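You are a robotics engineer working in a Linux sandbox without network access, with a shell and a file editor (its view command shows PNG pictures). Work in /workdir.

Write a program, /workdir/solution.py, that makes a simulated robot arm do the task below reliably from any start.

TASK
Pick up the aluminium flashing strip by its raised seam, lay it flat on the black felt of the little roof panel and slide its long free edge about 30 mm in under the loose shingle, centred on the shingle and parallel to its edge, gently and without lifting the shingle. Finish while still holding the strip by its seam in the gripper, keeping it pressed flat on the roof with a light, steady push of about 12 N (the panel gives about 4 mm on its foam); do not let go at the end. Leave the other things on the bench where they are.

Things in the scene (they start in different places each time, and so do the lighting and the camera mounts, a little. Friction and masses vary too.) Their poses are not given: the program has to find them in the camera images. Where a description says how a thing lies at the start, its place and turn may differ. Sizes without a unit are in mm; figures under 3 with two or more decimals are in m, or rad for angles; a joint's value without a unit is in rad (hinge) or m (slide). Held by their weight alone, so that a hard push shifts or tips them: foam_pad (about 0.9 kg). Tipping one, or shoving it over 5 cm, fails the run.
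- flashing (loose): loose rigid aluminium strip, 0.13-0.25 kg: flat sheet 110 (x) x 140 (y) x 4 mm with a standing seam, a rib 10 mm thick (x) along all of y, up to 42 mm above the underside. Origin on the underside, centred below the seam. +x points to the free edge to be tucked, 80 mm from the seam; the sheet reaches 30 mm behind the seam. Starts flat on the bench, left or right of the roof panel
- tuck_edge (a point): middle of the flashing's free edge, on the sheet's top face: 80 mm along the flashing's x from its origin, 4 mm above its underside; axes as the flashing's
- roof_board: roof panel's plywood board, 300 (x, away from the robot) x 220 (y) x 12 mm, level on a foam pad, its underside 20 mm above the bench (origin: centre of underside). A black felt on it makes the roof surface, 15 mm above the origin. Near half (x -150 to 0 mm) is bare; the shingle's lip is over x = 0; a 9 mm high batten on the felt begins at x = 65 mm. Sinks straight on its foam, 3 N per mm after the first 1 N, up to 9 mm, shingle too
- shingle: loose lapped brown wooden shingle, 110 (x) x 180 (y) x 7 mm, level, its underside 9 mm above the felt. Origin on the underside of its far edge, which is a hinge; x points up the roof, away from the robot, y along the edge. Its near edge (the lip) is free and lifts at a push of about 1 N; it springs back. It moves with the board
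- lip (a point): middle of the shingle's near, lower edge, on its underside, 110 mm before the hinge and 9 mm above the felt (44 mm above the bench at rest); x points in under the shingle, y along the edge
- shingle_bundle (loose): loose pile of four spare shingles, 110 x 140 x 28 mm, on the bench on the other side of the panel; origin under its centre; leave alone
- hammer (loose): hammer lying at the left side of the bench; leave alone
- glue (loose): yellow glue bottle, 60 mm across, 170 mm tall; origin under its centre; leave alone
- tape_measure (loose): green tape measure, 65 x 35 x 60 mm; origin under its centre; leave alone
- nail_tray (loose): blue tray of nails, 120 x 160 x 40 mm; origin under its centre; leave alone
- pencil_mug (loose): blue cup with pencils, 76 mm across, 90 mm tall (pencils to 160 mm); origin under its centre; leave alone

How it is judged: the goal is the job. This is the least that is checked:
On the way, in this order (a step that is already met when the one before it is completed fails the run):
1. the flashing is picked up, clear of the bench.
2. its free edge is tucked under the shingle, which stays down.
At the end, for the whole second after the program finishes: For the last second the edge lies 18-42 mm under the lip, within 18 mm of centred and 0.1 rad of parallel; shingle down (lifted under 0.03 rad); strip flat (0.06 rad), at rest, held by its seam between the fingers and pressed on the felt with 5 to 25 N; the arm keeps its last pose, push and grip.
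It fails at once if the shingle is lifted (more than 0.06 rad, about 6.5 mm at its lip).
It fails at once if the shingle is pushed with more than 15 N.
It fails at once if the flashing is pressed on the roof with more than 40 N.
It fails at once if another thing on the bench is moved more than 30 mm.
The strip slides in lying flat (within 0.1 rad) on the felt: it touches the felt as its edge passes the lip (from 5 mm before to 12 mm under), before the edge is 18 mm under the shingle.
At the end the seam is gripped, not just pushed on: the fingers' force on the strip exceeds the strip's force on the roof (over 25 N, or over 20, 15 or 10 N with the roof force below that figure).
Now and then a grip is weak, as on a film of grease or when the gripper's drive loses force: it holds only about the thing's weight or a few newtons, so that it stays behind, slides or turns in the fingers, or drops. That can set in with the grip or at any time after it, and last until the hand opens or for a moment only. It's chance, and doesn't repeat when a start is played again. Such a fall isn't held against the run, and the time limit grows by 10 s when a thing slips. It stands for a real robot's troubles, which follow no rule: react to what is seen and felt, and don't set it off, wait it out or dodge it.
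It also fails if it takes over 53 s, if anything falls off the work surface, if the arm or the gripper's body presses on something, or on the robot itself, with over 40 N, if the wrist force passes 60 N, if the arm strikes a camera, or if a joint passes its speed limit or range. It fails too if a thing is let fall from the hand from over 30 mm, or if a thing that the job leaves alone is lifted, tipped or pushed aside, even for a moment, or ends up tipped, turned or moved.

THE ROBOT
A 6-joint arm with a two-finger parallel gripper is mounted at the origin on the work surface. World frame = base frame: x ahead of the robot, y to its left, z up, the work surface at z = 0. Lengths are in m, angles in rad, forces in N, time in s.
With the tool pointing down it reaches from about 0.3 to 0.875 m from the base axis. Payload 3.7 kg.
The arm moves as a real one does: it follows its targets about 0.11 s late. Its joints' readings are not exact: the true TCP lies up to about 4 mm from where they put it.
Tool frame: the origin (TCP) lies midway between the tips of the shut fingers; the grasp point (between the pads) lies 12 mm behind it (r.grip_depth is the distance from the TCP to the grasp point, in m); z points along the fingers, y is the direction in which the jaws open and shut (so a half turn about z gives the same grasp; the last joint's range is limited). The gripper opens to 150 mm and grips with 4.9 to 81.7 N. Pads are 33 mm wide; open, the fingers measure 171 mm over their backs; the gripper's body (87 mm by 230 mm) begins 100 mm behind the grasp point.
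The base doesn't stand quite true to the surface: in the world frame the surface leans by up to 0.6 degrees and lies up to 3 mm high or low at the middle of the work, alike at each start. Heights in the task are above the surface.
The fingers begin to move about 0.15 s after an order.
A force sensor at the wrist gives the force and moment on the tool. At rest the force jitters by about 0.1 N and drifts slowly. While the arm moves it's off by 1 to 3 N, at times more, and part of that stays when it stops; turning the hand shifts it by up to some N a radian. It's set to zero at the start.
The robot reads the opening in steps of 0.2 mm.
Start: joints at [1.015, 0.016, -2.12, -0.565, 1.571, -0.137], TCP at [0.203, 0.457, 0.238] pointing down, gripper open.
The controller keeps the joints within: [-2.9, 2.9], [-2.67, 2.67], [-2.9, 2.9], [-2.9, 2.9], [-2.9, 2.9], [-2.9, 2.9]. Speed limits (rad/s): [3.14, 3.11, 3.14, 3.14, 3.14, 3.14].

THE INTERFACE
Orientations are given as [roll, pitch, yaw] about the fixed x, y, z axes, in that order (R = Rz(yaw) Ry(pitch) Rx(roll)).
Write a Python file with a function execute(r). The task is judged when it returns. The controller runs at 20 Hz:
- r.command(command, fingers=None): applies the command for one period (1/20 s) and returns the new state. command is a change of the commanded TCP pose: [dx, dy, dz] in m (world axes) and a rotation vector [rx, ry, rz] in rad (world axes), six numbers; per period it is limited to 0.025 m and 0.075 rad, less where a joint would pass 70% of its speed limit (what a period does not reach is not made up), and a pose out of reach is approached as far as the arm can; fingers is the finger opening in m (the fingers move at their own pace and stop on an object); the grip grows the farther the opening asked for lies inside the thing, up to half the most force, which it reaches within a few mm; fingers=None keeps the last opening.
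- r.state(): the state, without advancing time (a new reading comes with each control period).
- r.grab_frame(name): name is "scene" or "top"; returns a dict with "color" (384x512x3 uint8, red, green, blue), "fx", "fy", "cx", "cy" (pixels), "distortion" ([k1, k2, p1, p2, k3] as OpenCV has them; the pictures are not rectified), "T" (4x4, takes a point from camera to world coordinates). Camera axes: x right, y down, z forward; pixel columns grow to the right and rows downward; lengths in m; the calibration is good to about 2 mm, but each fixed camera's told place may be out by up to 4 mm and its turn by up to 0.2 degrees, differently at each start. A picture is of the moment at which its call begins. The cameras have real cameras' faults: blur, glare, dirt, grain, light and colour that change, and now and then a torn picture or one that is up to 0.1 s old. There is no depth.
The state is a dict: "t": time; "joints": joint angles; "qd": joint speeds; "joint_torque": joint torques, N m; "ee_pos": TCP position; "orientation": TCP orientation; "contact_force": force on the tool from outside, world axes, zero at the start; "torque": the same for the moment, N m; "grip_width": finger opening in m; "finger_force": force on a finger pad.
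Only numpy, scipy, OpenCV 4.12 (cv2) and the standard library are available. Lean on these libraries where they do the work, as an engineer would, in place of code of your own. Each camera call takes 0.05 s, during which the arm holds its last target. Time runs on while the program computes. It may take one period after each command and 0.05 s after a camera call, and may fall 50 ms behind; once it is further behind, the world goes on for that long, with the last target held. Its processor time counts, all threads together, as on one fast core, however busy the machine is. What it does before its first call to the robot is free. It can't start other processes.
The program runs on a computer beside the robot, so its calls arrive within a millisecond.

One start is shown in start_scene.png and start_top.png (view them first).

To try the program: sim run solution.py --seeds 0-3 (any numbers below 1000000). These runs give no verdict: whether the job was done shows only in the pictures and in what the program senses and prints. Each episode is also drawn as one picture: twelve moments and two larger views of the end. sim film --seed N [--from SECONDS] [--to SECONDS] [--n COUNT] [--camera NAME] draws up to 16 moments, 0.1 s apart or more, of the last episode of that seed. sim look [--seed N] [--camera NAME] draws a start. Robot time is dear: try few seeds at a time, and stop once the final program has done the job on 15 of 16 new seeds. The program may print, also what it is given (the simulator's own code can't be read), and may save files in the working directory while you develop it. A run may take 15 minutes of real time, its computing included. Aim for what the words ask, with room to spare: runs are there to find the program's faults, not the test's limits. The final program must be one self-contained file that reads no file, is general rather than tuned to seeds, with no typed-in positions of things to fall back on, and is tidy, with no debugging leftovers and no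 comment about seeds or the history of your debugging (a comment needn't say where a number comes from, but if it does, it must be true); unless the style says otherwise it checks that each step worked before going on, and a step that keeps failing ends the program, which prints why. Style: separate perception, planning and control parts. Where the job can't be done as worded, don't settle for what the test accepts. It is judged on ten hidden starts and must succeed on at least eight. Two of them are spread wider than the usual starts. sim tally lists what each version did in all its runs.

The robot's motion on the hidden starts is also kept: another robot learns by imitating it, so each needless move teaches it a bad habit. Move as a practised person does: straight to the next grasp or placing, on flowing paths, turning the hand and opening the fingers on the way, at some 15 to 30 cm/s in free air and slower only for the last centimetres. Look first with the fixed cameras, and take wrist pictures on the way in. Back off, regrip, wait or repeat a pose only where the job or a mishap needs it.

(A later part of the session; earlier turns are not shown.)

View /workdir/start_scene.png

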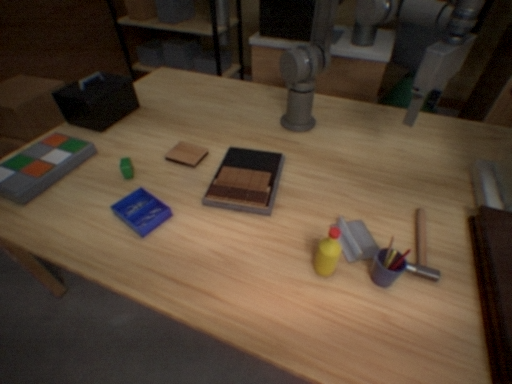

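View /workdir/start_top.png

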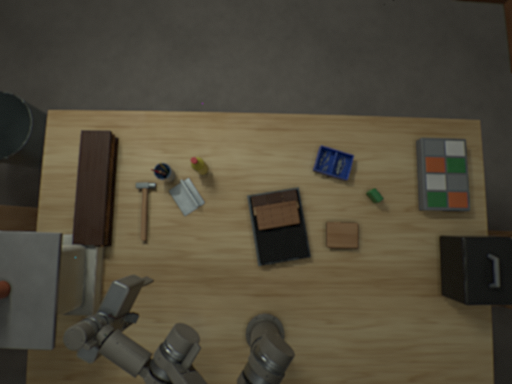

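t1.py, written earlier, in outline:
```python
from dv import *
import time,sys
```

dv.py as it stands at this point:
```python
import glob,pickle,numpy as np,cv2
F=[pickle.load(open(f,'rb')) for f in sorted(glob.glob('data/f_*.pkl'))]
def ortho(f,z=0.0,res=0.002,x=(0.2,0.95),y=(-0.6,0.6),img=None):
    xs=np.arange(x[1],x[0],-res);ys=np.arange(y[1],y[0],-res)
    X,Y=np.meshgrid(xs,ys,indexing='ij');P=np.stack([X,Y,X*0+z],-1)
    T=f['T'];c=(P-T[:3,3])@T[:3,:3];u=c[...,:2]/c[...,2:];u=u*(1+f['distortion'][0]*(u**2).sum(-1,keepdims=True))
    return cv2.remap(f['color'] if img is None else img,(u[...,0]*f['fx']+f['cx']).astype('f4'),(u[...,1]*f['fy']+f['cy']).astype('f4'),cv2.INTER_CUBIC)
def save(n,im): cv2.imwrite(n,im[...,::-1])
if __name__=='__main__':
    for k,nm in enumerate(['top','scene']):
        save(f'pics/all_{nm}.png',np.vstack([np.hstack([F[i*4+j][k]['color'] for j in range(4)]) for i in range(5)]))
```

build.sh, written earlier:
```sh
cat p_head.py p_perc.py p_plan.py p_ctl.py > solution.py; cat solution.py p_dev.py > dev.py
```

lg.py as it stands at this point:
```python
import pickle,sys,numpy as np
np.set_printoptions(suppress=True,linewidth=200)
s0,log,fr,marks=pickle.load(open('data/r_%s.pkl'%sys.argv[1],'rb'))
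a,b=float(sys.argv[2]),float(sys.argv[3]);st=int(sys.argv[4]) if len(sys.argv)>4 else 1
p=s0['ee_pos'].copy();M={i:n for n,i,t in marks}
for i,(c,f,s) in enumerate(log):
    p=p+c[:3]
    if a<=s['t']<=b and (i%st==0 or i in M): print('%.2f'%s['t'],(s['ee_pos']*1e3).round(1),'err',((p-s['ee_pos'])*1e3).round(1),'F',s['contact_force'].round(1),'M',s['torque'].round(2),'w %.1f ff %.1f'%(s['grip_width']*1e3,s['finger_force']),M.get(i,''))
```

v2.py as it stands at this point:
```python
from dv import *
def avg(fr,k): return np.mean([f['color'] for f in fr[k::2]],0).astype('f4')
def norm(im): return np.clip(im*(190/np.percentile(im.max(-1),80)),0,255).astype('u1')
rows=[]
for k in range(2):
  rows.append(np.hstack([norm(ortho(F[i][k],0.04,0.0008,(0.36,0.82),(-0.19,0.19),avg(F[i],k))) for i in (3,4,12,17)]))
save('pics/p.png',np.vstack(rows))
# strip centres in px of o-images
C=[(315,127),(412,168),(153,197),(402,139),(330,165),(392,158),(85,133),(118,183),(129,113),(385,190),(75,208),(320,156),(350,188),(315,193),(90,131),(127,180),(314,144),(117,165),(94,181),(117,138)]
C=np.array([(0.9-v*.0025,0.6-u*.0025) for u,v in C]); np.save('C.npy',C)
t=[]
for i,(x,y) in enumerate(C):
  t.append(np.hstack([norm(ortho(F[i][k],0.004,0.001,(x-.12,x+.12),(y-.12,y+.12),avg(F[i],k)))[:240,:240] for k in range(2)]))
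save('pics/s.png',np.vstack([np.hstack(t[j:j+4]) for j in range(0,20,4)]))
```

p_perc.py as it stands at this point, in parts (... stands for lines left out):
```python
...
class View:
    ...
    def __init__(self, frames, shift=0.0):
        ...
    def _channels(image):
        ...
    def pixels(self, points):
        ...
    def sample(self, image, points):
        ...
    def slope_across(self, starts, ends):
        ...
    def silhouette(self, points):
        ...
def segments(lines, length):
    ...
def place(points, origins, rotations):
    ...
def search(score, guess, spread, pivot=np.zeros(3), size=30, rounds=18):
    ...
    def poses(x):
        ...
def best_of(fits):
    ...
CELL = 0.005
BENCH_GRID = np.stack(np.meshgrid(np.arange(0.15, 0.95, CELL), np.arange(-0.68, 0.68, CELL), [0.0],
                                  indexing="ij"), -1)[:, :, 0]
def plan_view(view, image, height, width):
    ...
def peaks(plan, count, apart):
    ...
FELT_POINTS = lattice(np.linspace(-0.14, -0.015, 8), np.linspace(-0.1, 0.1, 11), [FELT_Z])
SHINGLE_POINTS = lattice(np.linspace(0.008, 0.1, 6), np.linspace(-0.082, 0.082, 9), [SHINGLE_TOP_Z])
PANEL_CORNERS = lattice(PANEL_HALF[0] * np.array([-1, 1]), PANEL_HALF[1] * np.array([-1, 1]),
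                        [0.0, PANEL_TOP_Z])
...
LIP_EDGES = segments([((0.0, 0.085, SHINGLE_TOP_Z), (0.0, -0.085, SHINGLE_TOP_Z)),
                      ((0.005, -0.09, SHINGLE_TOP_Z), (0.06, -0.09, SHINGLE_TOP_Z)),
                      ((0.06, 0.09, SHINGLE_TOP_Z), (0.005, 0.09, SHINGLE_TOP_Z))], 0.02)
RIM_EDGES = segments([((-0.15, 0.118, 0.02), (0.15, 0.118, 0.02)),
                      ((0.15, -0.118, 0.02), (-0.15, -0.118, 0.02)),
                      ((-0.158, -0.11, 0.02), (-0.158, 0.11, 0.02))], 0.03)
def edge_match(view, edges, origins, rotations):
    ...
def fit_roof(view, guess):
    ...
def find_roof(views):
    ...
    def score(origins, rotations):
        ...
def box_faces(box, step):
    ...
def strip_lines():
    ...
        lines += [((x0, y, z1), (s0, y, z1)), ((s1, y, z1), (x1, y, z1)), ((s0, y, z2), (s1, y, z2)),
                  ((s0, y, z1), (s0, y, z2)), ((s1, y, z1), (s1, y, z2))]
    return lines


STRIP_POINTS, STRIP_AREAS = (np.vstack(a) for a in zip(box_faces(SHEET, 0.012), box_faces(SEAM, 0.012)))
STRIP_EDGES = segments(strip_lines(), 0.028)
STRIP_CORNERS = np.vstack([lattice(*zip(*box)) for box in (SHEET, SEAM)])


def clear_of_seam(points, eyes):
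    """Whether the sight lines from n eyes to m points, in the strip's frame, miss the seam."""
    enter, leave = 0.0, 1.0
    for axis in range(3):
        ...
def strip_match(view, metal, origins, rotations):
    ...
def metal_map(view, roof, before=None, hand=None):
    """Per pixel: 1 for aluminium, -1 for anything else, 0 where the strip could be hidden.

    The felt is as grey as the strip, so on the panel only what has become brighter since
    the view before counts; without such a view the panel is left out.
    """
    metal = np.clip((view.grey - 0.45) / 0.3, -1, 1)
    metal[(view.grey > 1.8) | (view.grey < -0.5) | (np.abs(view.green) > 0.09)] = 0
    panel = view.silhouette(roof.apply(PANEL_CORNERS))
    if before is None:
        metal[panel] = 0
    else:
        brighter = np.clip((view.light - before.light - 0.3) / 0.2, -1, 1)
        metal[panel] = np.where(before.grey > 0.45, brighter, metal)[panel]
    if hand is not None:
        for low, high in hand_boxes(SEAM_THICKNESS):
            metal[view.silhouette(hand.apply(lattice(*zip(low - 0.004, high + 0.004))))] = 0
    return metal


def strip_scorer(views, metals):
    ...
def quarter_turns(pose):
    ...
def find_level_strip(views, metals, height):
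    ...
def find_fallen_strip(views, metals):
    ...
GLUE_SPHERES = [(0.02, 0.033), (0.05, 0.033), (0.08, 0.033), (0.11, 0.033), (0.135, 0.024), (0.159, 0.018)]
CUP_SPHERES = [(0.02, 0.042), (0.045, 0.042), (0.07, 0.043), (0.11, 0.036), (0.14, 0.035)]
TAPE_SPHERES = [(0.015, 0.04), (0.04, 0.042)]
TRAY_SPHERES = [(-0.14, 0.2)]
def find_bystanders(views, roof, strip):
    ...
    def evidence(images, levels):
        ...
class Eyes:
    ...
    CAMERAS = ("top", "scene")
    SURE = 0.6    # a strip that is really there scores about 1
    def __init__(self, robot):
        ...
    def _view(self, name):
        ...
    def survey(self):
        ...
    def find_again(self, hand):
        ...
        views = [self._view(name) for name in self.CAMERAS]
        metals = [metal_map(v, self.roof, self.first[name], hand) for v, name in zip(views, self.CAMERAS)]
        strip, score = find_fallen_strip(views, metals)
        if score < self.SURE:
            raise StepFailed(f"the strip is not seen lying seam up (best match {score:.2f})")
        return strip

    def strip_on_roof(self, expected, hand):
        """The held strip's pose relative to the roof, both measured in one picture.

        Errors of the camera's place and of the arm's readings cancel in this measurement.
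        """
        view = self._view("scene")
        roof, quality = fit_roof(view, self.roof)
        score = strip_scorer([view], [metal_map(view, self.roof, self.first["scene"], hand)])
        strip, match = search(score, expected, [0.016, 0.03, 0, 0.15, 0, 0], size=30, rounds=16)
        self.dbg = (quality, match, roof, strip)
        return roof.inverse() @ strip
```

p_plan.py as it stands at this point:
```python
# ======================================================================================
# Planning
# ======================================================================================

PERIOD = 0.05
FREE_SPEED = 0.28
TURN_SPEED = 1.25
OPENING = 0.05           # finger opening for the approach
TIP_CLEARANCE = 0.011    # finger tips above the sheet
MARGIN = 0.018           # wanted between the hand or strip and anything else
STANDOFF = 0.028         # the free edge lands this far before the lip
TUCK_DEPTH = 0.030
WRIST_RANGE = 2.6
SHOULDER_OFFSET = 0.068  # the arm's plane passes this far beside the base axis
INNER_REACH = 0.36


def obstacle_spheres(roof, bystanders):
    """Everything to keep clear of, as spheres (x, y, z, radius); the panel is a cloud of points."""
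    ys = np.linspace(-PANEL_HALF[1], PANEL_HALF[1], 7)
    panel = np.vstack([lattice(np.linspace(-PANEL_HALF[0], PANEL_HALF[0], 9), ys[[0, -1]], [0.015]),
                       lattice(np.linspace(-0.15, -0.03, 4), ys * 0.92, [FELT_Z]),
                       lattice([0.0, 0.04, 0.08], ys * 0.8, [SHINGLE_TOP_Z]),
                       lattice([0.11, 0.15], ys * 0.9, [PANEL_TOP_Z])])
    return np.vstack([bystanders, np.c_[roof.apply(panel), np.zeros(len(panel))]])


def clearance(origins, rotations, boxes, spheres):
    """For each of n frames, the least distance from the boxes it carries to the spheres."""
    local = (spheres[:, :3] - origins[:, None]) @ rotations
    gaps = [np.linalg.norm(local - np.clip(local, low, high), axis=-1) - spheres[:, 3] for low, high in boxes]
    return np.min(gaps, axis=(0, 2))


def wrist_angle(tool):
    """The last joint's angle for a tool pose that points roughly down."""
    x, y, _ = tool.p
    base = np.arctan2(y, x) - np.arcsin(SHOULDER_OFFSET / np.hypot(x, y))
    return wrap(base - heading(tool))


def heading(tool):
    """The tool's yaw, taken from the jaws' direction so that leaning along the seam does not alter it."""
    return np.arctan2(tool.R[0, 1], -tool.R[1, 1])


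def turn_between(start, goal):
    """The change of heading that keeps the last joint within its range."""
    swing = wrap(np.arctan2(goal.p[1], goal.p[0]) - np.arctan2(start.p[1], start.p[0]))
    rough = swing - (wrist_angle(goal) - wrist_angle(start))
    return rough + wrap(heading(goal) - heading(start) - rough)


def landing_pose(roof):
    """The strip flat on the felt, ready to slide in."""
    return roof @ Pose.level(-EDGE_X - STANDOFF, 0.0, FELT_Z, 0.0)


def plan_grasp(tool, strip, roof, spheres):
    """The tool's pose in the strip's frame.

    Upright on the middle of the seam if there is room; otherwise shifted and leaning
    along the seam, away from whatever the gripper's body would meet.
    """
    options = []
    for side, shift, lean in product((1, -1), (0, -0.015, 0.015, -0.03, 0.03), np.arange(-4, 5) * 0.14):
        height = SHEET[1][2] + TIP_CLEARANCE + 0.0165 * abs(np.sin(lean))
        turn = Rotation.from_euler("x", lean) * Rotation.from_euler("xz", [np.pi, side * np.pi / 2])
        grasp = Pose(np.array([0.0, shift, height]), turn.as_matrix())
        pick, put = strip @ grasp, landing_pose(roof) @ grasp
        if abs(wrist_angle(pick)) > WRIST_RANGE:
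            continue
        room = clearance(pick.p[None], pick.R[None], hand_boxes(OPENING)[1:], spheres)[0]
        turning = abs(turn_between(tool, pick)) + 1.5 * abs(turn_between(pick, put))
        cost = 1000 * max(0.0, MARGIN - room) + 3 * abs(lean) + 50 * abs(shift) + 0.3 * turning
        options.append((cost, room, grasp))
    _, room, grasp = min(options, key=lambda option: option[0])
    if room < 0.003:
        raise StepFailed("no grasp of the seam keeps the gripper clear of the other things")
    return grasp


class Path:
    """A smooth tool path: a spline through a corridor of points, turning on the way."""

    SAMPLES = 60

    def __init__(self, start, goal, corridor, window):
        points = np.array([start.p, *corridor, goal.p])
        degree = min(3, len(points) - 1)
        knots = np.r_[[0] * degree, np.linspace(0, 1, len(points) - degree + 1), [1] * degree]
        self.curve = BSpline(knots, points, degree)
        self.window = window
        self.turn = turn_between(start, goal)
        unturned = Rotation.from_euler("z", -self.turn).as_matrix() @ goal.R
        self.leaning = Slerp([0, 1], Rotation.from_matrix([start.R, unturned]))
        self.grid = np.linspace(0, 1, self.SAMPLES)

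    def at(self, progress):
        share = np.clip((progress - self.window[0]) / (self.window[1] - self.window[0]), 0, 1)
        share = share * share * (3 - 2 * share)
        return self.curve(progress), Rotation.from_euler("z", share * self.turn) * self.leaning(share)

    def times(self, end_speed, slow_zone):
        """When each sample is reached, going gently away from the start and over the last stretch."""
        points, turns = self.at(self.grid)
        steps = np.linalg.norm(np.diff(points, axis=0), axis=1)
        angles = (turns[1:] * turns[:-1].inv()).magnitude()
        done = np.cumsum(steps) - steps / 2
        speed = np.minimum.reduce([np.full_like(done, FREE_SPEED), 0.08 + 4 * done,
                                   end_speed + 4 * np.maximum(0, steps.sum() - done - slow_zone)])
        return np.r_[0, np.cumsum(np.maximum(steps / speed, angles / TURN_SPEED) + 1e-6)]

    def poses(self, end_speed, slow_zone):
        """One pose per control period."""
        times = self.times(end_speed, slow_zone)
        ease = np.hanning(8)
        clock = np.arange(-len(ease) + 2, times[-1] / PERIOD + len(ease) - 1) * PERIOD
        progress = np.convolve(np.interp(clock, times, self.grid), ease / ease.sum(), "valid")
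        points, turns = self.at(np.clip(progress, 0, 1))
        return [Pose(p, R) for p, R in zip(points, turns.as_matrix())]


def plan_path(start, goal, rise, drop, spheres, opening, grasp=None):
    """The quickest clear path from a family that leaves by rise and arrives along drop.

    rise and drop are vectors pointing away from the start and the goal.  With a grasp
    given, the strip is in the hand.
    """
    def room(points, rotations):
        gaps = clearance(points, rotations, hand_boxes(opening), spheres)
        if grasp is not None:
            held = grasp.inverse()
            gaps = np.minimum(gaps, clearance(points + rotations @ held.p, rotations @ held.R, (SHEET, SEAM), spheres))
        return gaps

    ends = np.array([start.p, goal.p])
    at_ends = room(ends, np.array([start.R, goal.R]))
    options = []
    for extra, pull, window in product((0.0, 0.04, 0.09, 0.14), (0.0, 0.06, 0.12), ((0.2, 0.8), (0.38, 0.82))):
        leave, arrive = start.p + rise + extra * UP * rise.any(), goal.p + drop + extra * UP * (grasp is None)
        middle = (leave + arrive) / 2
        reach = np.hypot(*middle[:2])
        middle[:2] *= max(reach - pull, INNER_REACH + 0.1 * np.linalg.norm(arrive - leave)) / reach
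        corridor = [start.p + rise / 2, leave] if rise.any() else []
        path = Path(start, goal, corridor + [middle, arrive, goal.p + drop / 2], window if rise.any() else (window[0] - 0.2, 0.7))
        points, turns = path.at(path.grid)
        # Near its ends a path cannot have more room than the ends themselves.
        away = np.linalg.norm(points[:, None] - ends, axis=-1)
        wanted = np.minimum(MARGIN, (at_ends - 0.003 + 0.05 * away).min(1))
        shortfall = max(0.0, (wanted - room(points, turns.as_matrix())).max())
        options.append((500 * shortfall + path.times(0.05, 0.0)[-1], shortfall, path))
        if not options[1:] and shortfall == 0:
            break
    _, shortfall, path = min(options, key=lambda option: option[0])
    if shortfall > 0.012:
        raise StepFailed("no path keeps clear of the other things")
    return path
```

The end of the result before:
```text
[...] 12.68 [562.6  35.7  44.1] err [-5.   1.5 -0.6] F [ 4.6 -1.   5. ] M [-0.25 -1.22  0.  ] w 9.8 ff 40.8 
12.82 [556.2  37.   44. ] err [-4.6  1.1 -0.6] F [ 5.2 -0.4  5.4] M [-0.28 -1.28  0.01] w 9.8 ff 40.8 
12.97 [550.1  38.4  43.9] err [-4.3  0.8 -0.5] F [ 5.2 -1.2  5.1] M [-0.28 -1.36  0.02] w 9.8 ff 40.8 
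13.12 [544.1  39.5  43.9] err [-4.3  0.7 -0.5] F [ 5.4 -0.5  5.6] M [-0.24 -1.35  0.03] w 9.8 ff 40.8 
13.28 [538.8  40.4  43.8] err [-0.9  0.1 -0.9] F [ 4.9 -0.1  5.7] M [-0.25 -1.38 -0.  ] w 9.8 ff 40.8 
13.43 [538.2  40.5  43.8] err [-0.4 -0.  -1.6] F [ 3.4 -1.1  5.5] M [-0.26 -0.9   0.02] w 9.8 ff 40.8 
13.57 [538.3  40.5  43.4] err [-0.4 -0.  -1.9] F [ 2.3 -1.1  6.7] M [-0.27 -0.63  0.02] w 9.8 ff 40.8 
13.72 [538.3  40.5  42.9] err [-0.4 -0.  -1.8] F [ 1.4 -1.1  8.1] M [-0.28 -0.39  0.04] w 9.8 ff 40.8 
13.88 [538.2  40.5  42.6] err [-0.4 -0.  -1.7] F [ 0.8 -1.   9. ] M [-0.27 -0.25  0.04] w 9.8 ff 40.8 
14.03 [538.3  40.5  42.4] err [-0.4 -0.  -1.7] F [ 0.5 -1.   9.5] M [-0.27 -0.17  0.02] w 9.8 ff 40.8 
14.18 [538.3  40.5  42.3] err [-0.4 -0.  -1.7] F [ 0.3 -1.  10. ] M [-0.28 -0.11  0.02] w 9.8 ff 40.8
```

```bash
cd /workdir; cat > t4.py <<'E'
import t1,sys,pickle
from dv import *
exec(open('solution.py').read())
T=[]
class R0:
    def __init__(s,fr): s.fr=list(fr)
    def grab_frame(s,n): return s.fr.pop(0)
for tag,truth in (('6301',-30.2),('1349',-28.0),('8818',-31.1),('7776',-29.2)):
    s0,log,fr,marks=pickle.load(open('data/r_%s.pkl'%tag,'rb'))
    e=Eyes(R0(fr));s=e.survey();st=log[fr[6]['i']-1][2]
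    tool=Pose(st['ee_pos'],Rotation.from_euler('xyz',st['orientation']).as_matrix())
    exp=Pose.level(*tool.p[:2],FELT_Z,e.roof.yaw)
    rel=e.strip_on_roof(exp,tool);q,m,roof,strip=e.dbg
    print(tag,truth,(rel.p*1e3+[80,0,0]).round(1),'roof moved',((e.roof.inverse()@roof).p*1e3).round(1),'roll %.3f'%Rotation.from_matrix(rel.R).as_euler('xyz')[0],'%.2f %.2f'%(q,m))
    v=View(fr[6:9],e.shifts['scene']);c=strip.apply([.05,0,0])
    img=np.median([f['color'] for f in fr[6:9]],0).astype('u1')
    ed=tuple(np.vstack([STRIP_EDGES[k],rel.inverse().apply(LIP_EDGES[k])]) for k in range(2))
    mm=np.repeat((metal_map(v,e.roof,e.first['scene'],tool)*100+100).astype('u1')[...,None],3,2)
    T.append(np.vstack([t1.draw(v,img,strip,ed,c,40,6,True),t1.draw(v,mm,strip,ed,c,40,6,True)]))
save('pics/s.png',np.hstack(T))
E
python3 t4.py; for t in 6301 1349 7776; do python3 lg.py $t 7.3 10.6 3; echo; done
```

View /workdir/pics/s.png

```text
6301 -30.2 [-28.3  -1.5  35. ] roof moved [0.7 0.6 0. ] roll 0.000 0.81 0.95
1349 -28.0 [-25.2   0.2  35. ] roof moved [1.3 0.5 0. ] roll -0.027 0.84 1.09
8818 -31.1 [-23.6  -1.6  35. ] roof moved [1.2 0.3 0. ] roll -0.008 0.87 1.02
7776 -29.2 [-22.5   0.6  35. ] roof moved [1.8 0.7 0. ] roll -0.019 0.79 0.97
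7.42 [487.8 106.1  54.6] err [-0.1 -0.1 -3.7] F [-0.9  0.3 -1.2] M [0.   0.04 0.01] w 9.8 ff 40.8 
7.57 [487.8 106.1  49.4] err [-0.2 -0.1 -3.7] F [-4.3 -0.9  4.7] M [-0.03  0.68  0.05] w 9.8 ff 40.8 
7.62 [487.9 106.1  47.9] err [-0.3 -0.1  0.5] F [-3.7 -0.8  6.3] M [0.03 0.54 0.06] w 9.8 ff 40.8 touch
7.72 [487.9 106.1  47.8] err [-0.3 -0.1  0.6] F [-4.1 -0.7  5.9] M [0.01 0.73 0.07] w 9.8 ff 40.8 
7.87 [487.9 106.1  48.3] err [-0.3 -0.1  0. ] F [-1.6 -0.6  4.5] M [0.07 0.16 0.07] w 9.8 ff 40.8 
8.02 [487.9 106.1  48.3] err [-0.3 -0.1 -0.2] F [-0.7 -0.7  4.5] M [ 0.06 -0.08  0.07] w 9.8 ff 40.8 
8.32 [487.9 106.1  48.3] err [ 1.7 -0.5 -0.4] F [-1.2 -0.5  4.8] M [0.05 0.02 0.07] w 9.8 ff 40.8 slide
8.47 [491.  106.1  48.5] err [ 4.5 -1.6 -0.6] F [-4.6 -0.2  4. ] M [0.2  0.56 0.12] w 9.8 ff 40.8 
8.62 [497.7 104.9  48.4] err [ 3.6 -1.6 -0.9] F [-3.8 -0.2  4.2] M [0.37 0.62 0.08] w 9.8 ff 40.8 
8.77 [503.6 103.5  47.9] err [ 3.7 -1.3 -0.5] F [-3.6  1.   5.6] M [0.41 0.77 0.07] w 9.8 ff 40.8 
8.92 [509.5 102.3  47.9] err [ 3.6 -1.3 -0.5] F [-5.   0.8  6.4] M [0.36 0.77 0.06] w 9.8 ff 40.8 
9.07 [515.3 101.1  47.9] err [ 3.7 -1.3 -0.4] F [-5.2  0.4  5.8] M [0.35 0.77 0.07] w 9.8 ff 40.8 
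9.22 [521.2  99.9  48. ] err [ 3.6 -1.3 -0.4] F [-4.8 -0.   5.2] M [0.35 0.74 0.05] w 9.8 ff 40.8 
9.37 [527.1  98.7  47.9] err [ 3.6 -1.3 -0.5] F [-4.3  0.8  5.6] M [0.37 0.75 0.05] w 9.8 ff 40.8 
9.52 [533.   97.6  47.9] err [ 3.6 -1.3 -0.4] F [-4.9  0.9  5.3] M [0.34 0.77 0.06] w 9.8 ff 40.8 
9.67 [538.9  96.4  47.9] err [ 3.6 -1.3 -0.4] F [-4.4  0.2  6.2] M [0.33 0.78 0.05] w 9.8 ff 40.8 
9.82 [544.8  95.3  48. ] err [ 3.6 -1.3 -0.5] F [-4.2  0.7  5.1] M [0.34 0.73 0.06] w 9.8 ff 40.8 
9.97 [550.7  94.1  47.9] err [ 3.6 -1.3 -0.5] F [-5.6  1.1  5. ] M [0.34 0.76 0.06] w 9.8 ff 40.8 
10.12 [556.6  92.9  47.9] err [ 3.6 -1.3 -0.6] F [-3.9  0.8  5.3] M [0.35 0.79 0.04] w 9.8 ff 40.8 
10.22 [560.5  92.2  47.8] err [ 2.2 -1.  -0.5] F [-5.1  1.1  5.8] M [0.34 0.77 0.03] w 9.8 ff 40.8 batten
10.27 [562.1  91.8  47.9] err [ 1.  -0.8 -0.6] F [-4.7  0.7  5.4] M [0.33 0.76 0.04] w 9.8 ff 40.8 
10.42 [564.   91.5  47.8] err [ 0.6 -0.7 -0.5] F [-4.8  1.   6.3] M [0.35 0.83 0.02] w 9.8 ff 40.8 
10.57 [565.4  91.2  47.9] err [ 0.7 -0.7 -0.5] F [-4.7  0.5  5.9] M [0.35 0.79 0.04] w 9.8 ff 40.8 

7.42 [ 480.7 -152.7  106.5] err [ 1.8 27.8 -0.1] F [-1.1  0.3 -2. ] M [-0.04  0.03 -0.01] w 9.8 ff 40.8 
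7.57 [ 483.5 -110.5  106.4] err [ 1.6 27.4 -2.2] F [-2.6 -0.2 -2.5] M [-0.04  0.04 -0.02] w 9.8 ff 40.8 
7.72 [486.5 -71.3 103.6] err [ 0.6 18.8 -7. ] F [-0.9  1.7 -0.7] M [ 0.08  0.03 -0.03] w 9.8 ff 40.8 
7.87 [488.2 -46.8  94.8] err [-0.4  7.  -9.8] F [-2.2  2.2 -2. ] M [ 0.09  0.03 -0.01] w 9.8 ff 40.8 
8.02 [488.2 -37.7  82.9] err [-0.2  1.6 -7.3] F [-1.8  2.3 -1. ] M [ 0.02  0.05 -0.02] w 9.8 ff 40.8 
8.17 [488.1 -35.7  73.9] err [-0.   0.7 -4.4] F [-1.1  0.8 -2.2] M [-0.03  0.04 -0.03] w 9.8 ff 40.8 
8.32 [488.4 -35.1  68.2] err [-0.2  0.5 -4. ] F [-1.9  0.8 -1.9] M [-0.03  0.05 -0.01] w 9.8 ff 40.8 
8.47 [488.5 -34.5  62.9] err [-0.3  0.3 -4. ] F [-1.1  1.  -2.3] M [-0.02  0.06 -0.03] w 9.8 ff 40.8 
8.62 [488.4 -34.2  57.5] err [-0.2  0.  -3.8] F [-1.2  1.6 -2.4] M [-0.03  0.04 -0.04] w 9.8 ff 40.8 
8.77 [488.4 -34.   52.2] err [-0.2 -0.1 -3.7] F [-1.   0.8 -1.9] M [-0.01  0.02 -0.02] w 9.8 ff 40.8 
8.92 [488.5 -34.   47.2] err [-0.3 -0.1  0.4] F [-6.   0.9  5.5] M [0.17 0.65 0.08] w 9.8 ff 40.9 touch
9.07 [488.5 -34.   47.5] err [-0.3 -0.1  0.1] F [-1.8  0.7  3.1] M [ 0.16 -0.14  0.04] w 9.8 ff 40.9 
9.22 [488.5 -34.   47.9] err [-0.3 -0.1 -0.5] F [-1.1  0.9  2.6] M [ 0.24 -0.25 -0.  ] w 9.8 ff 40.9 
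9.37 [488.5 -34.   47.8] err [-0.3 -0.1 -0.9] F [-1.1  0.8  2.7] M [ 0.23 -0.23  0.02] w 9.8 ff 40.9 
9.62 [488.4 -34.   47.5] err [ 1.7  0.3 -0.7] F [-2.4  0.2  4.3] M [ 0.07 -0.03 -0.04] w 9.8 ff 40.9 slide
9.67 [488.8 -33.9  47.4] err [ 3.3  0.6 -0.6] F [-5.3 -0.5  4.9] M [-0.01  0.67  0.05] w 9.8 ff 40.9 
9.82 [494. -33.  47.] err [ 4.   0.7 -0.2] F [-4.6 -0.2  5.7] M [0.07 0.62 0.06] w 9.8 ff 40.9 
9.97 [500.3 -31.8  47.1] err [ 3.6  0.6 -0.3] F [-5.6 -0.1  4. ] M [0.05 0.65 0.09] w 9.8 ff 40.9 
10.12 [506.1 -30.8  47.1] err [ 3.7  0.6 -0.3] F [-5.  -0.5  5.3] M [0.04 0.65 0.08] w 9.8 ff 40.9 
10.27 [512.  -29.7  47. ] err [ 3.7  0.6 -0.1] F [-4.6 -0.5  5.5] M [0.04 0.64 0.07] w 9.8 ff 40.9 
10.42 [517.9 -28.6  47.1] err [ 3.7  0.6 -0.2] F [-5.3  0.   4.3] M [0.05 0.61 0.06] w 9.8 ff 40.9 
10.57 [523.8 -27.5  47.1] err [ 3.7  0.5 -0.3] F [-5.1  0.2  3.9] M [0.04 0.61 0.06] w 9.8 ff 40.9 

7.42 [ 490.5 -128.   105.9] err [-6.5 26.2  0.4] F [-0.1 -0.2 -3.2] M [-0.07  0.02  0.  ] w 9.8 ff 40.7 
7.57 [480.5 -87.5 106.7] err [-6.6 26.7 -0.3] F [ 0.4 -0.8 -3. ] M [-0.08  0.04 -0.01] w 9.8 ff 40.7 
7.72 [470.5 -46.4 106.3] err [-6.7 26.8 -2. ] F [-0.5 -2.4 -2. ] M [-0.05  0.03 -0.01] w 9.8 ff 40.8 
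7.87 [460.9  -6.8 103.4] err [-5.4 20.5 -5.4] F [-1.6 -2.  -1. ] M [ 0.04  0.07 -0.  ] w 9.8 ff 40.8 
8.02 [454.5  20.8  96.4] err [-3.   9.  -9.3] F [-1.5  0.  -0.8] M [ 0.08  0.06 -0.  ] w 9.8 ff 40.8 
8.17 [451.2  32.7  85.1] err [-0.9  2.2 -7.8] F [-0.6 -0.4 -2.6] M [ 0.01  0.05 -0.01] w 9.8 ff 40.8 
8.32 [450.2  36.   75.8] err [-0.3  0.4 -5.2] F [-0.3 -0.8 -1.9] M [-0.04  0.05 -0.01] w 9.8 ff 40.8 
8.47 [450.2  36.7  69.5] err [-0.4  0.4 -4.2] F [-0.1 -0.6 -1.9] M [-0.04  0.04 -0.  ] w 9.8 ff 40.8 
8.62 [450.1  37.2  64.1] err [-0.4  0.3 -4. ] F [-0.5 -0.4 -2.2] M [-0.04  0.03  0.  ] w 9.8 ff 40.8 
8.77 [449.9  37.5  58.7] err [-0.3  0.1 -3.8] F [-0.8  0.1 -2.2] M [-0.04  0.05 -0.01] w 9.8 ff 40.8 
8.92 [449.8  37.7  53.3] err [-0.2 -0.1 -3.7] F [-0.1 -1.  -2.2] M [-0.05  0.05  0.01] w 9.8 ff 40.8 
9.07 [449.9  37.9  48.2] err [-0.3 -0.2 -3.7] F [-3.8  1.5  3.9] M [-0.04  0.62 -0.13] w 9.8 ff 40.8 
9.12 [449.9  37.9  46.7] err [-0.3 -0.2  0.5] F [-4.2  1.5  7.1] M [-0.07  0.6  -0.11] w 9.8 ff 40.9 touch
9.22 [449.9  37.9  46.6] err [-0.3 -0.2  0.8] F [-3.7  1.4  5.9] M [-0.1   0.36 -0.11] w 9.8 ff 40.9 
9.37 [449.9  37.9  47.5] err [-0.3 -0.2 -0.1] F [-1.9  0.6  4.2] M [-0.19 -0.08 -0.04] w 9.8 ff 40.9 
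9.52 [449.9  37.9  47.5] err [-0.3 -0.2 -0.2] F [-1.6  0.3  4. ] M [-0.21 -0.1  -0.01] w 9.8 ff 40.9 
9.82 [449.8  37.8  47.6] err [ 1.7 -0.1 -0.3] F [-1.5  0.2  4.5] M [-0.27 -0.09 -0.03] w 9.8 ff 40.9 slide
9.97 [453.   37.8  47.7] err [ 4.6  0.1 -0.4] F [-4.4 -0.6  3.1] M [-0.26  0.65 -0.19] w 9.8 ff 40.9 
10.12 [459.9  37.9  47.9] err [ 3.6  0.2 -0.8] F [-4.6  0.3  3.4] M [-0.3   0.61 -0.21] w 9.8 ff 40.9 
10.27 [465.8  38.1  47.4] err [ 3.8  0.1 -0.4] F [-4.7 -0.7  5.1] M [-0.33  0.77 -0.23] w 9.8 ff 40.9 
10.42 [471.8  38.3  47.2] err [ 3.8  0.1 -0.3] F [-5.9 -0.5  4.3] M [-0.34  0.79 -0.24] w 9.8 ff 40.9 
10.57 [477.8  38.5  47.3] err [ 3.7  0.1 -0.3] F [-5.2  0.4  4.9] M [-0.31  0.78 -0.24] w 9.8 ff 40.9
```

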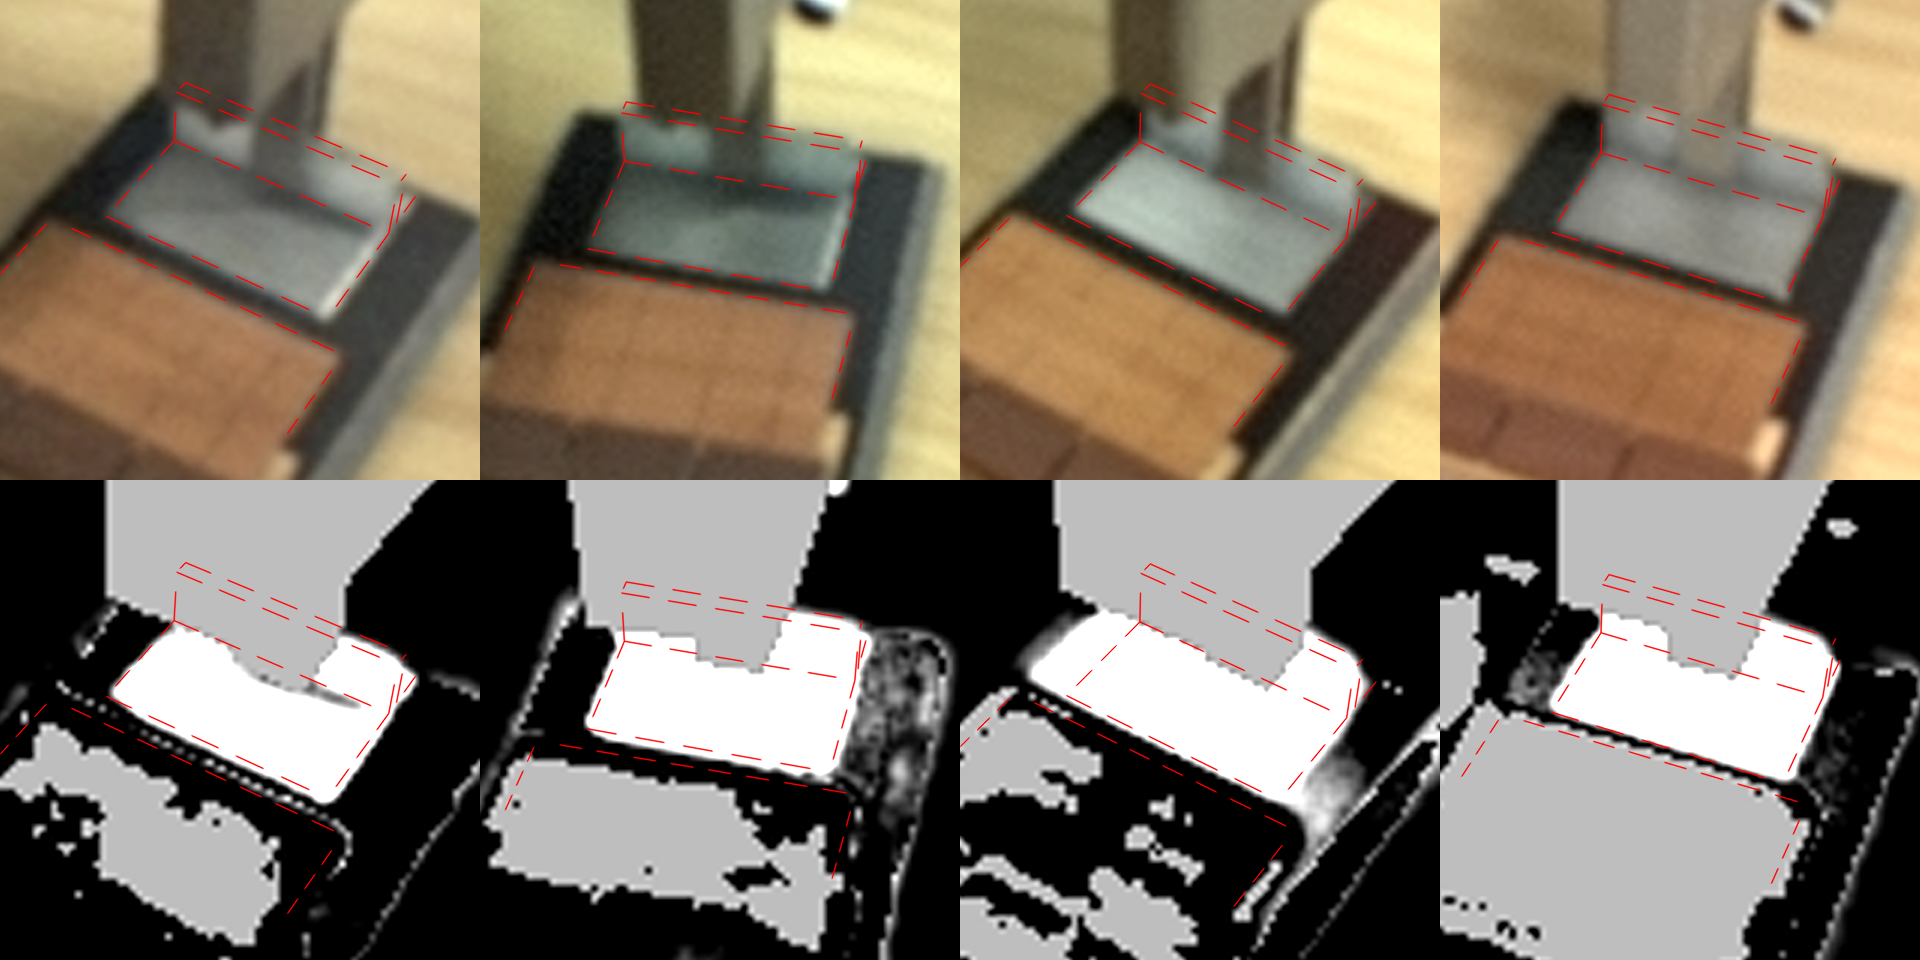

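```bash
cd /workdir; python3 - <<'E'
s=open('p_perc.py').read()
i=s.index('    def strip_on_roof')
s=s[:i]+'''    def strip_on_roof(self, expected):
        """The pose, in the roof's frame, of the held strip lying before the lip; None if unclear.

        Strip and lip are measured in one picture, so that errors of the camera's place
        and of the arm's readings cancel.
        """
        view = self._view("scene")
        roof, lip_match = fit_roof(view, self.roof)

        def score(origins, rotations):
            return edge_match(view, SHEET_EDGES, origins, rotations)

        strip, _ = search(score, self.roof @ expected, [0.014, 0.04, 0, 0, 0, 0], size=40, rounds=8)
        strip, sheet_match = search(score, strip, [0.005, 0.005, 0, 0.15, 0, 0], size=24, rounds=12)
        self.dbg = (lip_match, sheet_match, roof, strip)
        return roof.inverse() @ strip if min(lip_match, sheet_match) > 0.35 else None


'''
s=s.replace('''STRIP_CORNERS =''','''# The sheet's front part, brighter than the felt on the left of each edge.
SHEET_EDGES = segments([((0.02, -0.07, 0.003), (0.075, -0.07, 0.003)),
                        ((EDGE_X, -0.065, 0.003), (EDGE_X, 0.065, 0.003)),
                        ((0.075, 0.07, 0.003), (0.02, 0.07, 0.003))], 0.018)
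STRIP_CORNERS =''')
s=s.replace("before.light - 0.3) / 0.2","before.light - 0.45) / 0.2")
s=s.replace("hand_boxes(SEAM_THICKNESS)","hand_boxes(OPENING)")
open('p_perc.py','w').write(s)
s=open('p_plan.py').read()
s=s.replace("OPENING = 0.05           # finger opening for the approach\n","")
s=s.replace('''        done = np.cumsum''','''        swing = np.abs(np.diff(np.arctan2(points[:, 1], points[:, 0])))
        done = np.cumsum''').replace("np.cumsum(np.maximum(steps / speed, angles / TURN_SPEED) + 1e-6)","np.cumsum(np.maximum(steps / speed, (angles + 0.5 * swing) / TURN_SPEED) + 1e-6)").replace("TURN_SPEED = 1.25","TURN_SPEED = 1.35")
s+='''def lookout_pose(tool):
    """A place beside and behind the hand's present one, from which it hides nothing."""
    azimuth = np.arctan2(tool.p[1], tool.p[0])
    swing = np.copysign(0.5, azimuth)
    position = (INNER_REACH * np.cos(azimuth + swing), INNER_REACH * np.sin(azimuth + swing), 0.22)
    return Pose(np.array(position), Rotation.from_euler("xz", [np.pi, heading(tool) + swing]).as_matrix())


def slide_steps(edge, aside):
    """Per-period shifts in the roof's frame that bring the free edge from (edge, aside) to its place.

    The strip is centred before it reaches the lip, and passes the lip slowly.
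    """
    corner = max(edge, -0.008)
    way = np.array([[edge, aside], [corner, 0.0], [max(corner, 0.006), 0.0], [TUCK_DEPTH, 0.0]])
    way[:, 0] = np.minimum(way[:, 0], max(edge, TUCK_DEPTH))
    times = np.r_[0, np.cumsum(np.linalg.norm(np.diff(way, axis=0), axis=1) / [0.045, 0.028, 0.045] + 1e-6)]
    return np.diff(np.c_[eased(times, way[:, 0]), eased(times, way[:, 1])], axis=0)


'''
s=s.replace('''        times = self.times(end_speed, slow_zone)
        ease = np.hanning(8)
        clock = np.arange(-len(ease) + 2, times[-1] / PERIOD + len(ease) - 1) * PERIOD
        progress = np.convolve(np.interp(clock, times, self.grid), ease / ease.sum(), "valid")
''','''        progress = eased(self.times(end_speed, slow_zone), self.grid)[1:]
''')
s=s.replace('''class Path:''','''def eased(times, values):
    """Timed values resampled per control period, with rounded changes of speed."""
    ease = np.hanning(8)[1:-1]
    clock = np.arange(1 - len(ease), times[-1] / PERIOD + len(ease)) * PERIOD
    return np.convolve(np.interp(clock, times, values), ease / ease.sum(), "valid")


class Path:''')
open('p_plan.py','w').write(s)
h=open('p_head.py').read()
h=h.replace("UP = np","OPENING = 0.05    # of the fingers, on the way to the seam\n\nUP = np")
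open('p_head.py','w').write(h)
E
cat > p_ctl.py <<'E'
# ======================================================================================
# Control
# ======================================================================================

SLIDE_PUSH = 7.0
FINAL_PUSH = 12.0
STRIP_WEIGHT = 1.9
FOAM_STIFFNESS = 3000.0
PUSH_GAIN = 5e-5         # m per period and N of error
FIRM_GRIP = 30.0         # a sound grip gives about 41 N
ATTEMPTS = 4


class Mishap(Exception):
    """Something went wrong that another attempt can put right."""


class Arm:
    """Sends pose targets and keeps the latest readings."""

    def __init__(self, robot):
        self.robot = robot
        self.state = robot.state()
        self.target = self.tool
        self.forces = [self.force] * 8

    @property
    def tool(self):
        return Pose(np.array(self.state["ee_pos"]),
                    Rotation.from_euler("xyz", self.state["orientation"]).as_matrix())

    @property
    def force(self):
        return np.array(self.state["contact_force"])

    @property
    def recent_force(self):
        """The force shortly before the last two periods: the sensor's offset in free motion."""
        return np.median(self.forces[:-2], axis=0)

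    @property
    def on_seam(self):
        return abs(self.state["grip_width"] - SEAM_THICKNESS) < 0.003

    @property
    def firm(self):
        return self.on_seam and self.state["finger_force"] > FIRM_GRIP

    def step(self, target=None, fingers=None):
        target = target or self.target
        turn = Rotation.from_matrix(target.R @ self.target.R.T).as_rotvec()
        self.state = self.robot.command(np.r_[target.p - self.target.p, turn], fingers)
        self.target = target
        self.forces = self.forces[1:] + [self.force]

    def wait(self, periods, fingers=None):
        for _ in range(periods):
            self.step(fingers=fingers)

    def halt(self):
        """Take back the target's lead, so that the arm stops where it is."""
        lead = self.target.p - self.tool.p
        self.step(self.target.moved(-lead * min(1.0, 0.02 / (np.linalg.norm(lead) + 1e-9))))

    def shift(self, change, speed, fingers=None):
        start = self.target
        for share in eased([0.0, np.linalg.norm(change) / speed + 1e-6], [0.0, 1.0])[1:]:
            self.step(start.moved(share * change), fingers)

    def close(self):
        """Shut the fingers; says whether they hold the seam firmly."""
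        shut = 0
        for _ in range(16):
            self.step(fingers=0.0)
            shut += self.state["grip_width"] < SEAM_THICKNESS + 0.003
            if shut == 3:
                break
        return self.firm

    def release(self):
        """Open the fingers just clear of the seam."""
        self.wait(6, SEAM_THICKNESS + 0.012)


class Job:
    """The steps of the task, each checked before the next."""

    def __init__(self, robot):
        self.arm, self.eyes = Arm(robot), Eyes(robot)
        self.spheres = None     # obstacles
        self.strip = None       # where the strip lies, or None while that is unknown
        self.grasp = None       # the tool's pose in the strip's frame
        self.tare = None        # force reading with the strip hanging free
        self.felt_height = 0.0  # the tool's height at which the strip meets the felt

    def run(self):
        self.strip = self.retry(self.eyes.survey)
        self.spheres = obstacle_spheres(self.eyes.roof, self.eyes.bystanders)
        for _ in range(ATTEMPTS):
            try:
                if self.strip is None:
                    self.look_again()
                self.pick()
                self.lay_down()
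                self.tuck()
                return
            except Mishap as mishap:
                print(f"{self.arm.state['t']:.1f} s: {mishap}")
        raise StepFailed(f"the strip was not in place after {ATTEMPTS} attempts")

    def retry(self, look):
        """Glare or a bad picture may pass, so a look gets three tries."""
        for _ in range(2):
            try:
                return look()
            except StepFailed as failure:
                print(f"looking again: {failure}")
                self.arm.wait(4)
        return look()

    def look_again(self):
        arm = self.arm
        path = plan_path(arm.target, lookout_pose(arm.target), 0.05 * UP, 0 * UP, self.spheres, OPENING)
        for pose in path.poses(0.15, 0.0):
            arm.step(pose, OPENING)
        arm.wait(3)
        self.strip = self.retry(lambda: self.eyes.find_again(arm.tool))

    # ---- pick ----

    def pick(self):
        arm, strip = self.arm, self.strip
        if self.grasp is None or np.linalg.norm(((strip @ self.grasp).p - arm.target.p)[:2]) > 0.03:
            self.grasp = plan_grasp(arm.target, strip, self.eyes.roof, self.spheres)
            path = plan_path(arm.target, strip @ self.grasp, 0 * UP, 0.1 * strip.R[:, 2], self.spheres, OPENING)
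        else:    # still right above it
            arm.wait(7, OPENING)
            path = Path(arm.target, strip @ self.grasp, [], (0.0, 0.5))
        poses = path.poses(0.06, 0.015)
        self.strip = None
        for i, pose in enumerate(poses):
            arm.step(pose, OPENING if i < len(poses) - 3 else 0.0)
            if np.linalg.norm(arm.force - arm.recent_force) > 9.0:
                arm.halt()
                arm.shift(0.02 * UP, 0.1, OPENING)
                raise Mishap("the hand met something on the way to the seam")
        self.tare = arm.recent_force - STRIP_WEIGHT * UP
        for _ in range(3):
            if arm.close():
                return
            if not arm.on_seam:
                break
            print(f"{arm.state['t']:.1f} s: weak grip, gripping again")
            arm.release()
        arm.wait(6, OPENING)
        raise Mishap("the fingers did not get a hold on the seam")

    # ---- carry and lay down ----

    def lay_down(self):
        """Ends with the strip pressed lightly and flat on the felt, before the lip."""
        arm, roof = self.arm, self.eyes.roof
        picked = arm.target @ self.grasp.inverse()
        landing = landing_pose(roof)
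        self.felt_height = (landing @ self.grasp).p[2]
        offset = landing.inverse() @ picked
        if np.linalg.norm(offset.p) < 0.015 and abs(offset.yaw) < 0.03 and offset.tilt < 0.03:
            self.press(SLIDE_PUSH)
            return
        overlap = roof.inverse().apply(picked.apply(STRIP_CORNERS))[:, 0].max() + 0.008
        if abs(offset.p[2]) < 0.002 and picked.tilt < 0.03 and overlap > 0:
            arm.shift(-overlap * roof.R[:, 0], 0.05)    # out from under the shingle before lifting

        steady = self.carry(picked, landing)
        steady &= self.press(SLIDE_PUSH)
        early = arm.tool.p[2] + (SLIDE_PUSH - 1) / FOAM_STIFFNESS - self.felt_height
        print('early %.1f tare'%(early*1e3), self.tare.round(1))
        if not steady or early > 0.004 or early < -0.006 or picked.tilt > 0.03:
            self.reseat("the strip may have moved in the fingers")
        else:
            self.felt_height += early

    def carry(self, picked, landing):
        """Move until the strip touches the felt; says whether the grip stayed firm all the way."""
        arm, steady = self.arm, True
        goal = landing @ self.grasp
        for _ in range(3):
            rise = max(0.03, 0.075 - (arm.target.p[2] - self.grasp.p[2])) * UP
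            path = plan_path(arm.target, goal.moved(-0.008 * UP), rise, 0.065 * UP, self.spheres,
                             SEAM_THICKNESS, self.grasp)
            start = arm.tool
            for pose in path.poses(0.035, 0.03):
                arm.step(pose)
                if not arm.on_seam:
                    self.lose(picked, landing)
                steady &= arm.firm
                jolt, to_go = arm.force - arm.recent_force, arm.tool.p - goal.p
                if np.linalg.norm(arm.tool.p - start.p) < 0.015:
                    continue
                if np.linalg.norm(to_go[:2]) < 0.012 and jolt[2] > (3.0 if to_go[2] < 0.02 else 5.0):
                    self.tare = arm.recent_force
                    arm.halt()
                    return steady
                if np.linalg.norm(jolt) > 11.0:
                    break
            else:
                return False
            arm.halt()
            print(f"{arm.state['t']:.1f} s: the strip met something, going higher")
            steady = False
        raise StepFailed("the strip keeps catching on the way to the roof")

    def lose(self, *places):
        """The strip has left the fingers.  From just above one of the places it falls back there."""
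        arm = self.arm
        held = arm.tool @ self.grasp.inverse()
        for place in places:
            offset = place.inverse() @ held
            if np.linalg.norm(offset.p[:2]) < 0.008 and abs(offset.yaw) < 0.05 and offset.p[2] < 0.05:
                self.strip = place
        arm.halt()
        raise Mishap("the strip slipped out of the fingers")

    # ---- on the felt ----

    @property
    def push(self):
        return self.arm.force[2] - self.tare[2]

    def bear(self, push, shift=np.zeros(2)):
        """One period of holding a push on the roof while moving along it.  False once the grip gives."""
        arm = self.arm
        along = self.eyes.roof.R[:, :2] @ shift
        arm.step(arm.target.moved(along + PUSH_GAIN * np.clip(self.push - push, -10, 20) * UP))
        if not arm.on_seam:
            self.lose()
        sunk = self.felt_height - arm.tool.p[2]
        return arm.firm and sunk < max(self.push, 0.0) / FOAM_STIFFNESS + 0.004

    def press(self, push, tolerance=1.5, periods=2):
        """Bring the push to a steady value; says whether the grip bore it."""
        settled = 0
        for _ in range(50):
            if not self.bear(push):
                return False
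            settled = settled + 1 if abs(self.push - push) < tolerance else 0
            if settled == periods:
                return True
        return False

    def reseat(self, why):
        """Let the strip settle flat on the felt and grip its seam afresh."""
        arm = self.arm
        print(f"{arm.state['t']:.1f} s: {why}, gripping again")
        for _ in range(3):
            if arm.target.p[2] > self.felt_height + 0.003:    # ease a hanging strip down in a light grip
                arm.wait(5, SEAM_THICKNESS)
                while arm.target.p[2] > self.felt_height + 0.003 and self.push < 12.0:
                    arm.step(arm.target.moved(-0.0012 * UP))
            arm.shift((self.felt_height - arm.target.p[2]) * UP * (arm.target.p[2] < self.felt_height), 0.04,
                      SEAM_THICKNESS + 0.012)
            arm.wait(2)
            arm.shift((self.felt_height - arm.target.p[2]) * UP, 0.06) if arm.target.p[2] > self.felt_height + 1e-4 else None
            self.tare = arm.force - STRIP_WEIGHT * UP
            if arm.close() and self.press(SLIDE_PUSH):
                return
            if not arm.on_seam:
                arm.wait(6, OPENING)
                raise Mishap("the seam is no longer between the fingers")
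        raise StepFailed("the fingers cannot hold the seam firmly")

    def locate_edge(self):
        """Where the middle of the free edge lies in the roof's frame (x, y), once the strip is flat."""
        arm = self.arm
        for flattened in (False, True):
            felt = self.eyes.roof.inverse() @ arm.tool @ self.grasp.inverse()
            felt = Pose.level(*felt.p[:2], FELT_Z, felt.yaw)
            seen = self.eyes.strip_on_roof(felt)
            print('kin', (felt.p[:2]*1e3+[80,0]).round(1), 'seen', seen and ((seen.p[:2]*1e3+[80,0]).round(1), round(seen.R[2,1],3)), np.round(self.eyes.dbg[:2],2))
            if flattened or (seen is not None and seen.tilt < 0.045):
                break
            self.reseat("the strip is not seen lying flat")
        edge = felt.apply([EDGE_X, 0.0, 0.0])[:2]
        if seen is not None:
            error = seen.apply([EDGE_X, 0.0, 0.0])[:2] - edge
            edge += error * (0.7, 1.0)    # the seam sits in the jaws, so along x the arm's readings count too
        return edge

    def tuck(self):
        """Slide the edge under the shingle and hold the strip down there."""
        arm, axes = self.arm, self.eyes.roof.R[:, :2]
        origin = arm.tool.p @ axes - self.locate_edge()
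        self.origin = origin

        def edge():
            return arm.tool.p @ axes - origin

        for _ in range(ATTEMPTS):
            trouble = None
            for shift in slide_steps(*(arm.target.p @ axes - origin)):
                if not self.bear(SLIDE_PUSH, shift):
                    trouble = "the grip gave way"
                    arm.halt()
                    break
                if -(arm.force - self.tare) @ axes[:, 0] > 3.0 + 1.1 * max(self.push, SLIDE_PUSH):
                    trouble = "the edge caught"
                    arm.halt()
                    arm.shift(-0.01 * self.eyes.roof.R[:, 0], 0.05)
                    break
            if trouble is None and not self.press(FINAL_PUSH, 0.8, 5):
                trouble = "the grip gave way"
            if trouble is None:
                depth, aside = edge()
                if abs(depth - TUCK_DEPTH) > 0.005 or abs(aside) > 0.005:
                    raise StepFailed(f"the edge stopped {1000 * depth:.0f} mm under the lip")
                print(f"Done: edge {1000 * depth:.0f} mm under the lip, pressed with {self.push:.1f} N, "
                      f"gripped with {arm.state['finger_force']:.0f} N.")
                return
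            self.reseat(trouble)
        raise StepFailed(f"the strip could not be tucked in: {trouble}")


def execute(r):
    try:
        Job(r).run()
    except StepFailed as failure:
        print(f"Stopped: {failure}")
E
cat > p_dev.py <<'E'

import pickle, os, time
FAULT=None
PROBE=True
class Rec:
    def __init__(s,r): s.r=r; s.log=[]; s.frames=[]; s.marks=[]; s.grip_depth=r.grip_depth; s.job=None
    def state(s): return s.r.state()
    def command(s,c,fingers=None):
        if FAULT: c,fingers=FAULT(s,c,fingers)
        st=s.r.command(c,fingers); s.log.append((np.array(c),fingers,dict(st))); return st
    def grab_frame(s,n):
        f=s.r.grab_frame(n); s.frames.append(dict(f,name=n,i=len(s.log))); return f
def execute(r):
    q=Rec(r); s0=r.state(); j=q.job=Job(q)
    for n in ('pick','lay_down','tuck','look_again','reseat'):
        def w(f=getattr(j,n),n=n):
            def g(*a):
                q.marks.append((n,len(q.log),r.state()['t'])); o=f(*a)
                if n=='look_again': print('found',j.strip.p.round(3),Rotation.from_matrix(j.strip.R).as_euler('xyz').round(2))
                return o
            return g
        setattr(j,n,w())
    try:
        j.run(); a=j.arm; ex=j.eyes.roof.R[:,0]; p0=a.tool.p
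        print('T %.1f lean %.2f sink %.1f'%(a.state['t'],np.arccos(min(1,-j.grasp.R[2,2])),1e3*(j.felt_height-p0[2])))
        if PROBE:
            for i in range(12): j.bear(7,np.array([.002,0]))
            for i in range(3): j.bear(7,np.array([.0007,0]))
            f0=a.force@ex
            for i in range(40):
                j.bear(7,np.array([.0007,0]))
                if a.force@ex<f0-3: break
            print('TRUE depth %.1f'%(65.4-(a.tool.p-p0)@ex*1e3))
    except StepFailed as e: print('STOPPED',e)
    finally:
        tag='%04d'%(int(abs(q.frames[0]['T'][:3,3].sum())*1e6)%10000)
        print('log',tag,[(n,round(t,1)) for n,i,t in q.marks])
        pickle.dump((s0,q.log,q.frames,q.marks),open('data/r_%s.pkl'%tag,'wb'))
E
sh build.sh
sed -i 's/exp=Pose.level(\*tool.p\[:2\],FELT_Z,e.roof.yaw)/exp=e.roof.inverse()@Pose.level(*tool.p[:2],FELT_Z,e.roof.yaw)/; s/strip_on_roof(exp,tool)/strip_on_roof(exp)/' t4.py; python3 t4.py
```

```text
6301 -30.2 [-27.8  -2.   35. ] roof moved [0.7 0.6 0. ] roll -0.039 0.81 0.87
1349 -28.0 [-26.   -1.1  35. ] roof moved [1.3 0.5 0. ] roll -0.018 0.84 0.84
8818 -31.1 [-29.5  -2.3  35. ] roof moved [1.2 0.3 0. ] roll -0.022 0.87 0.95
7776 -29.2 [-27.9  -0.5  35. ] roof moved [1.8 0.7 0. ] roll -0.009 0.79 0.87
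```

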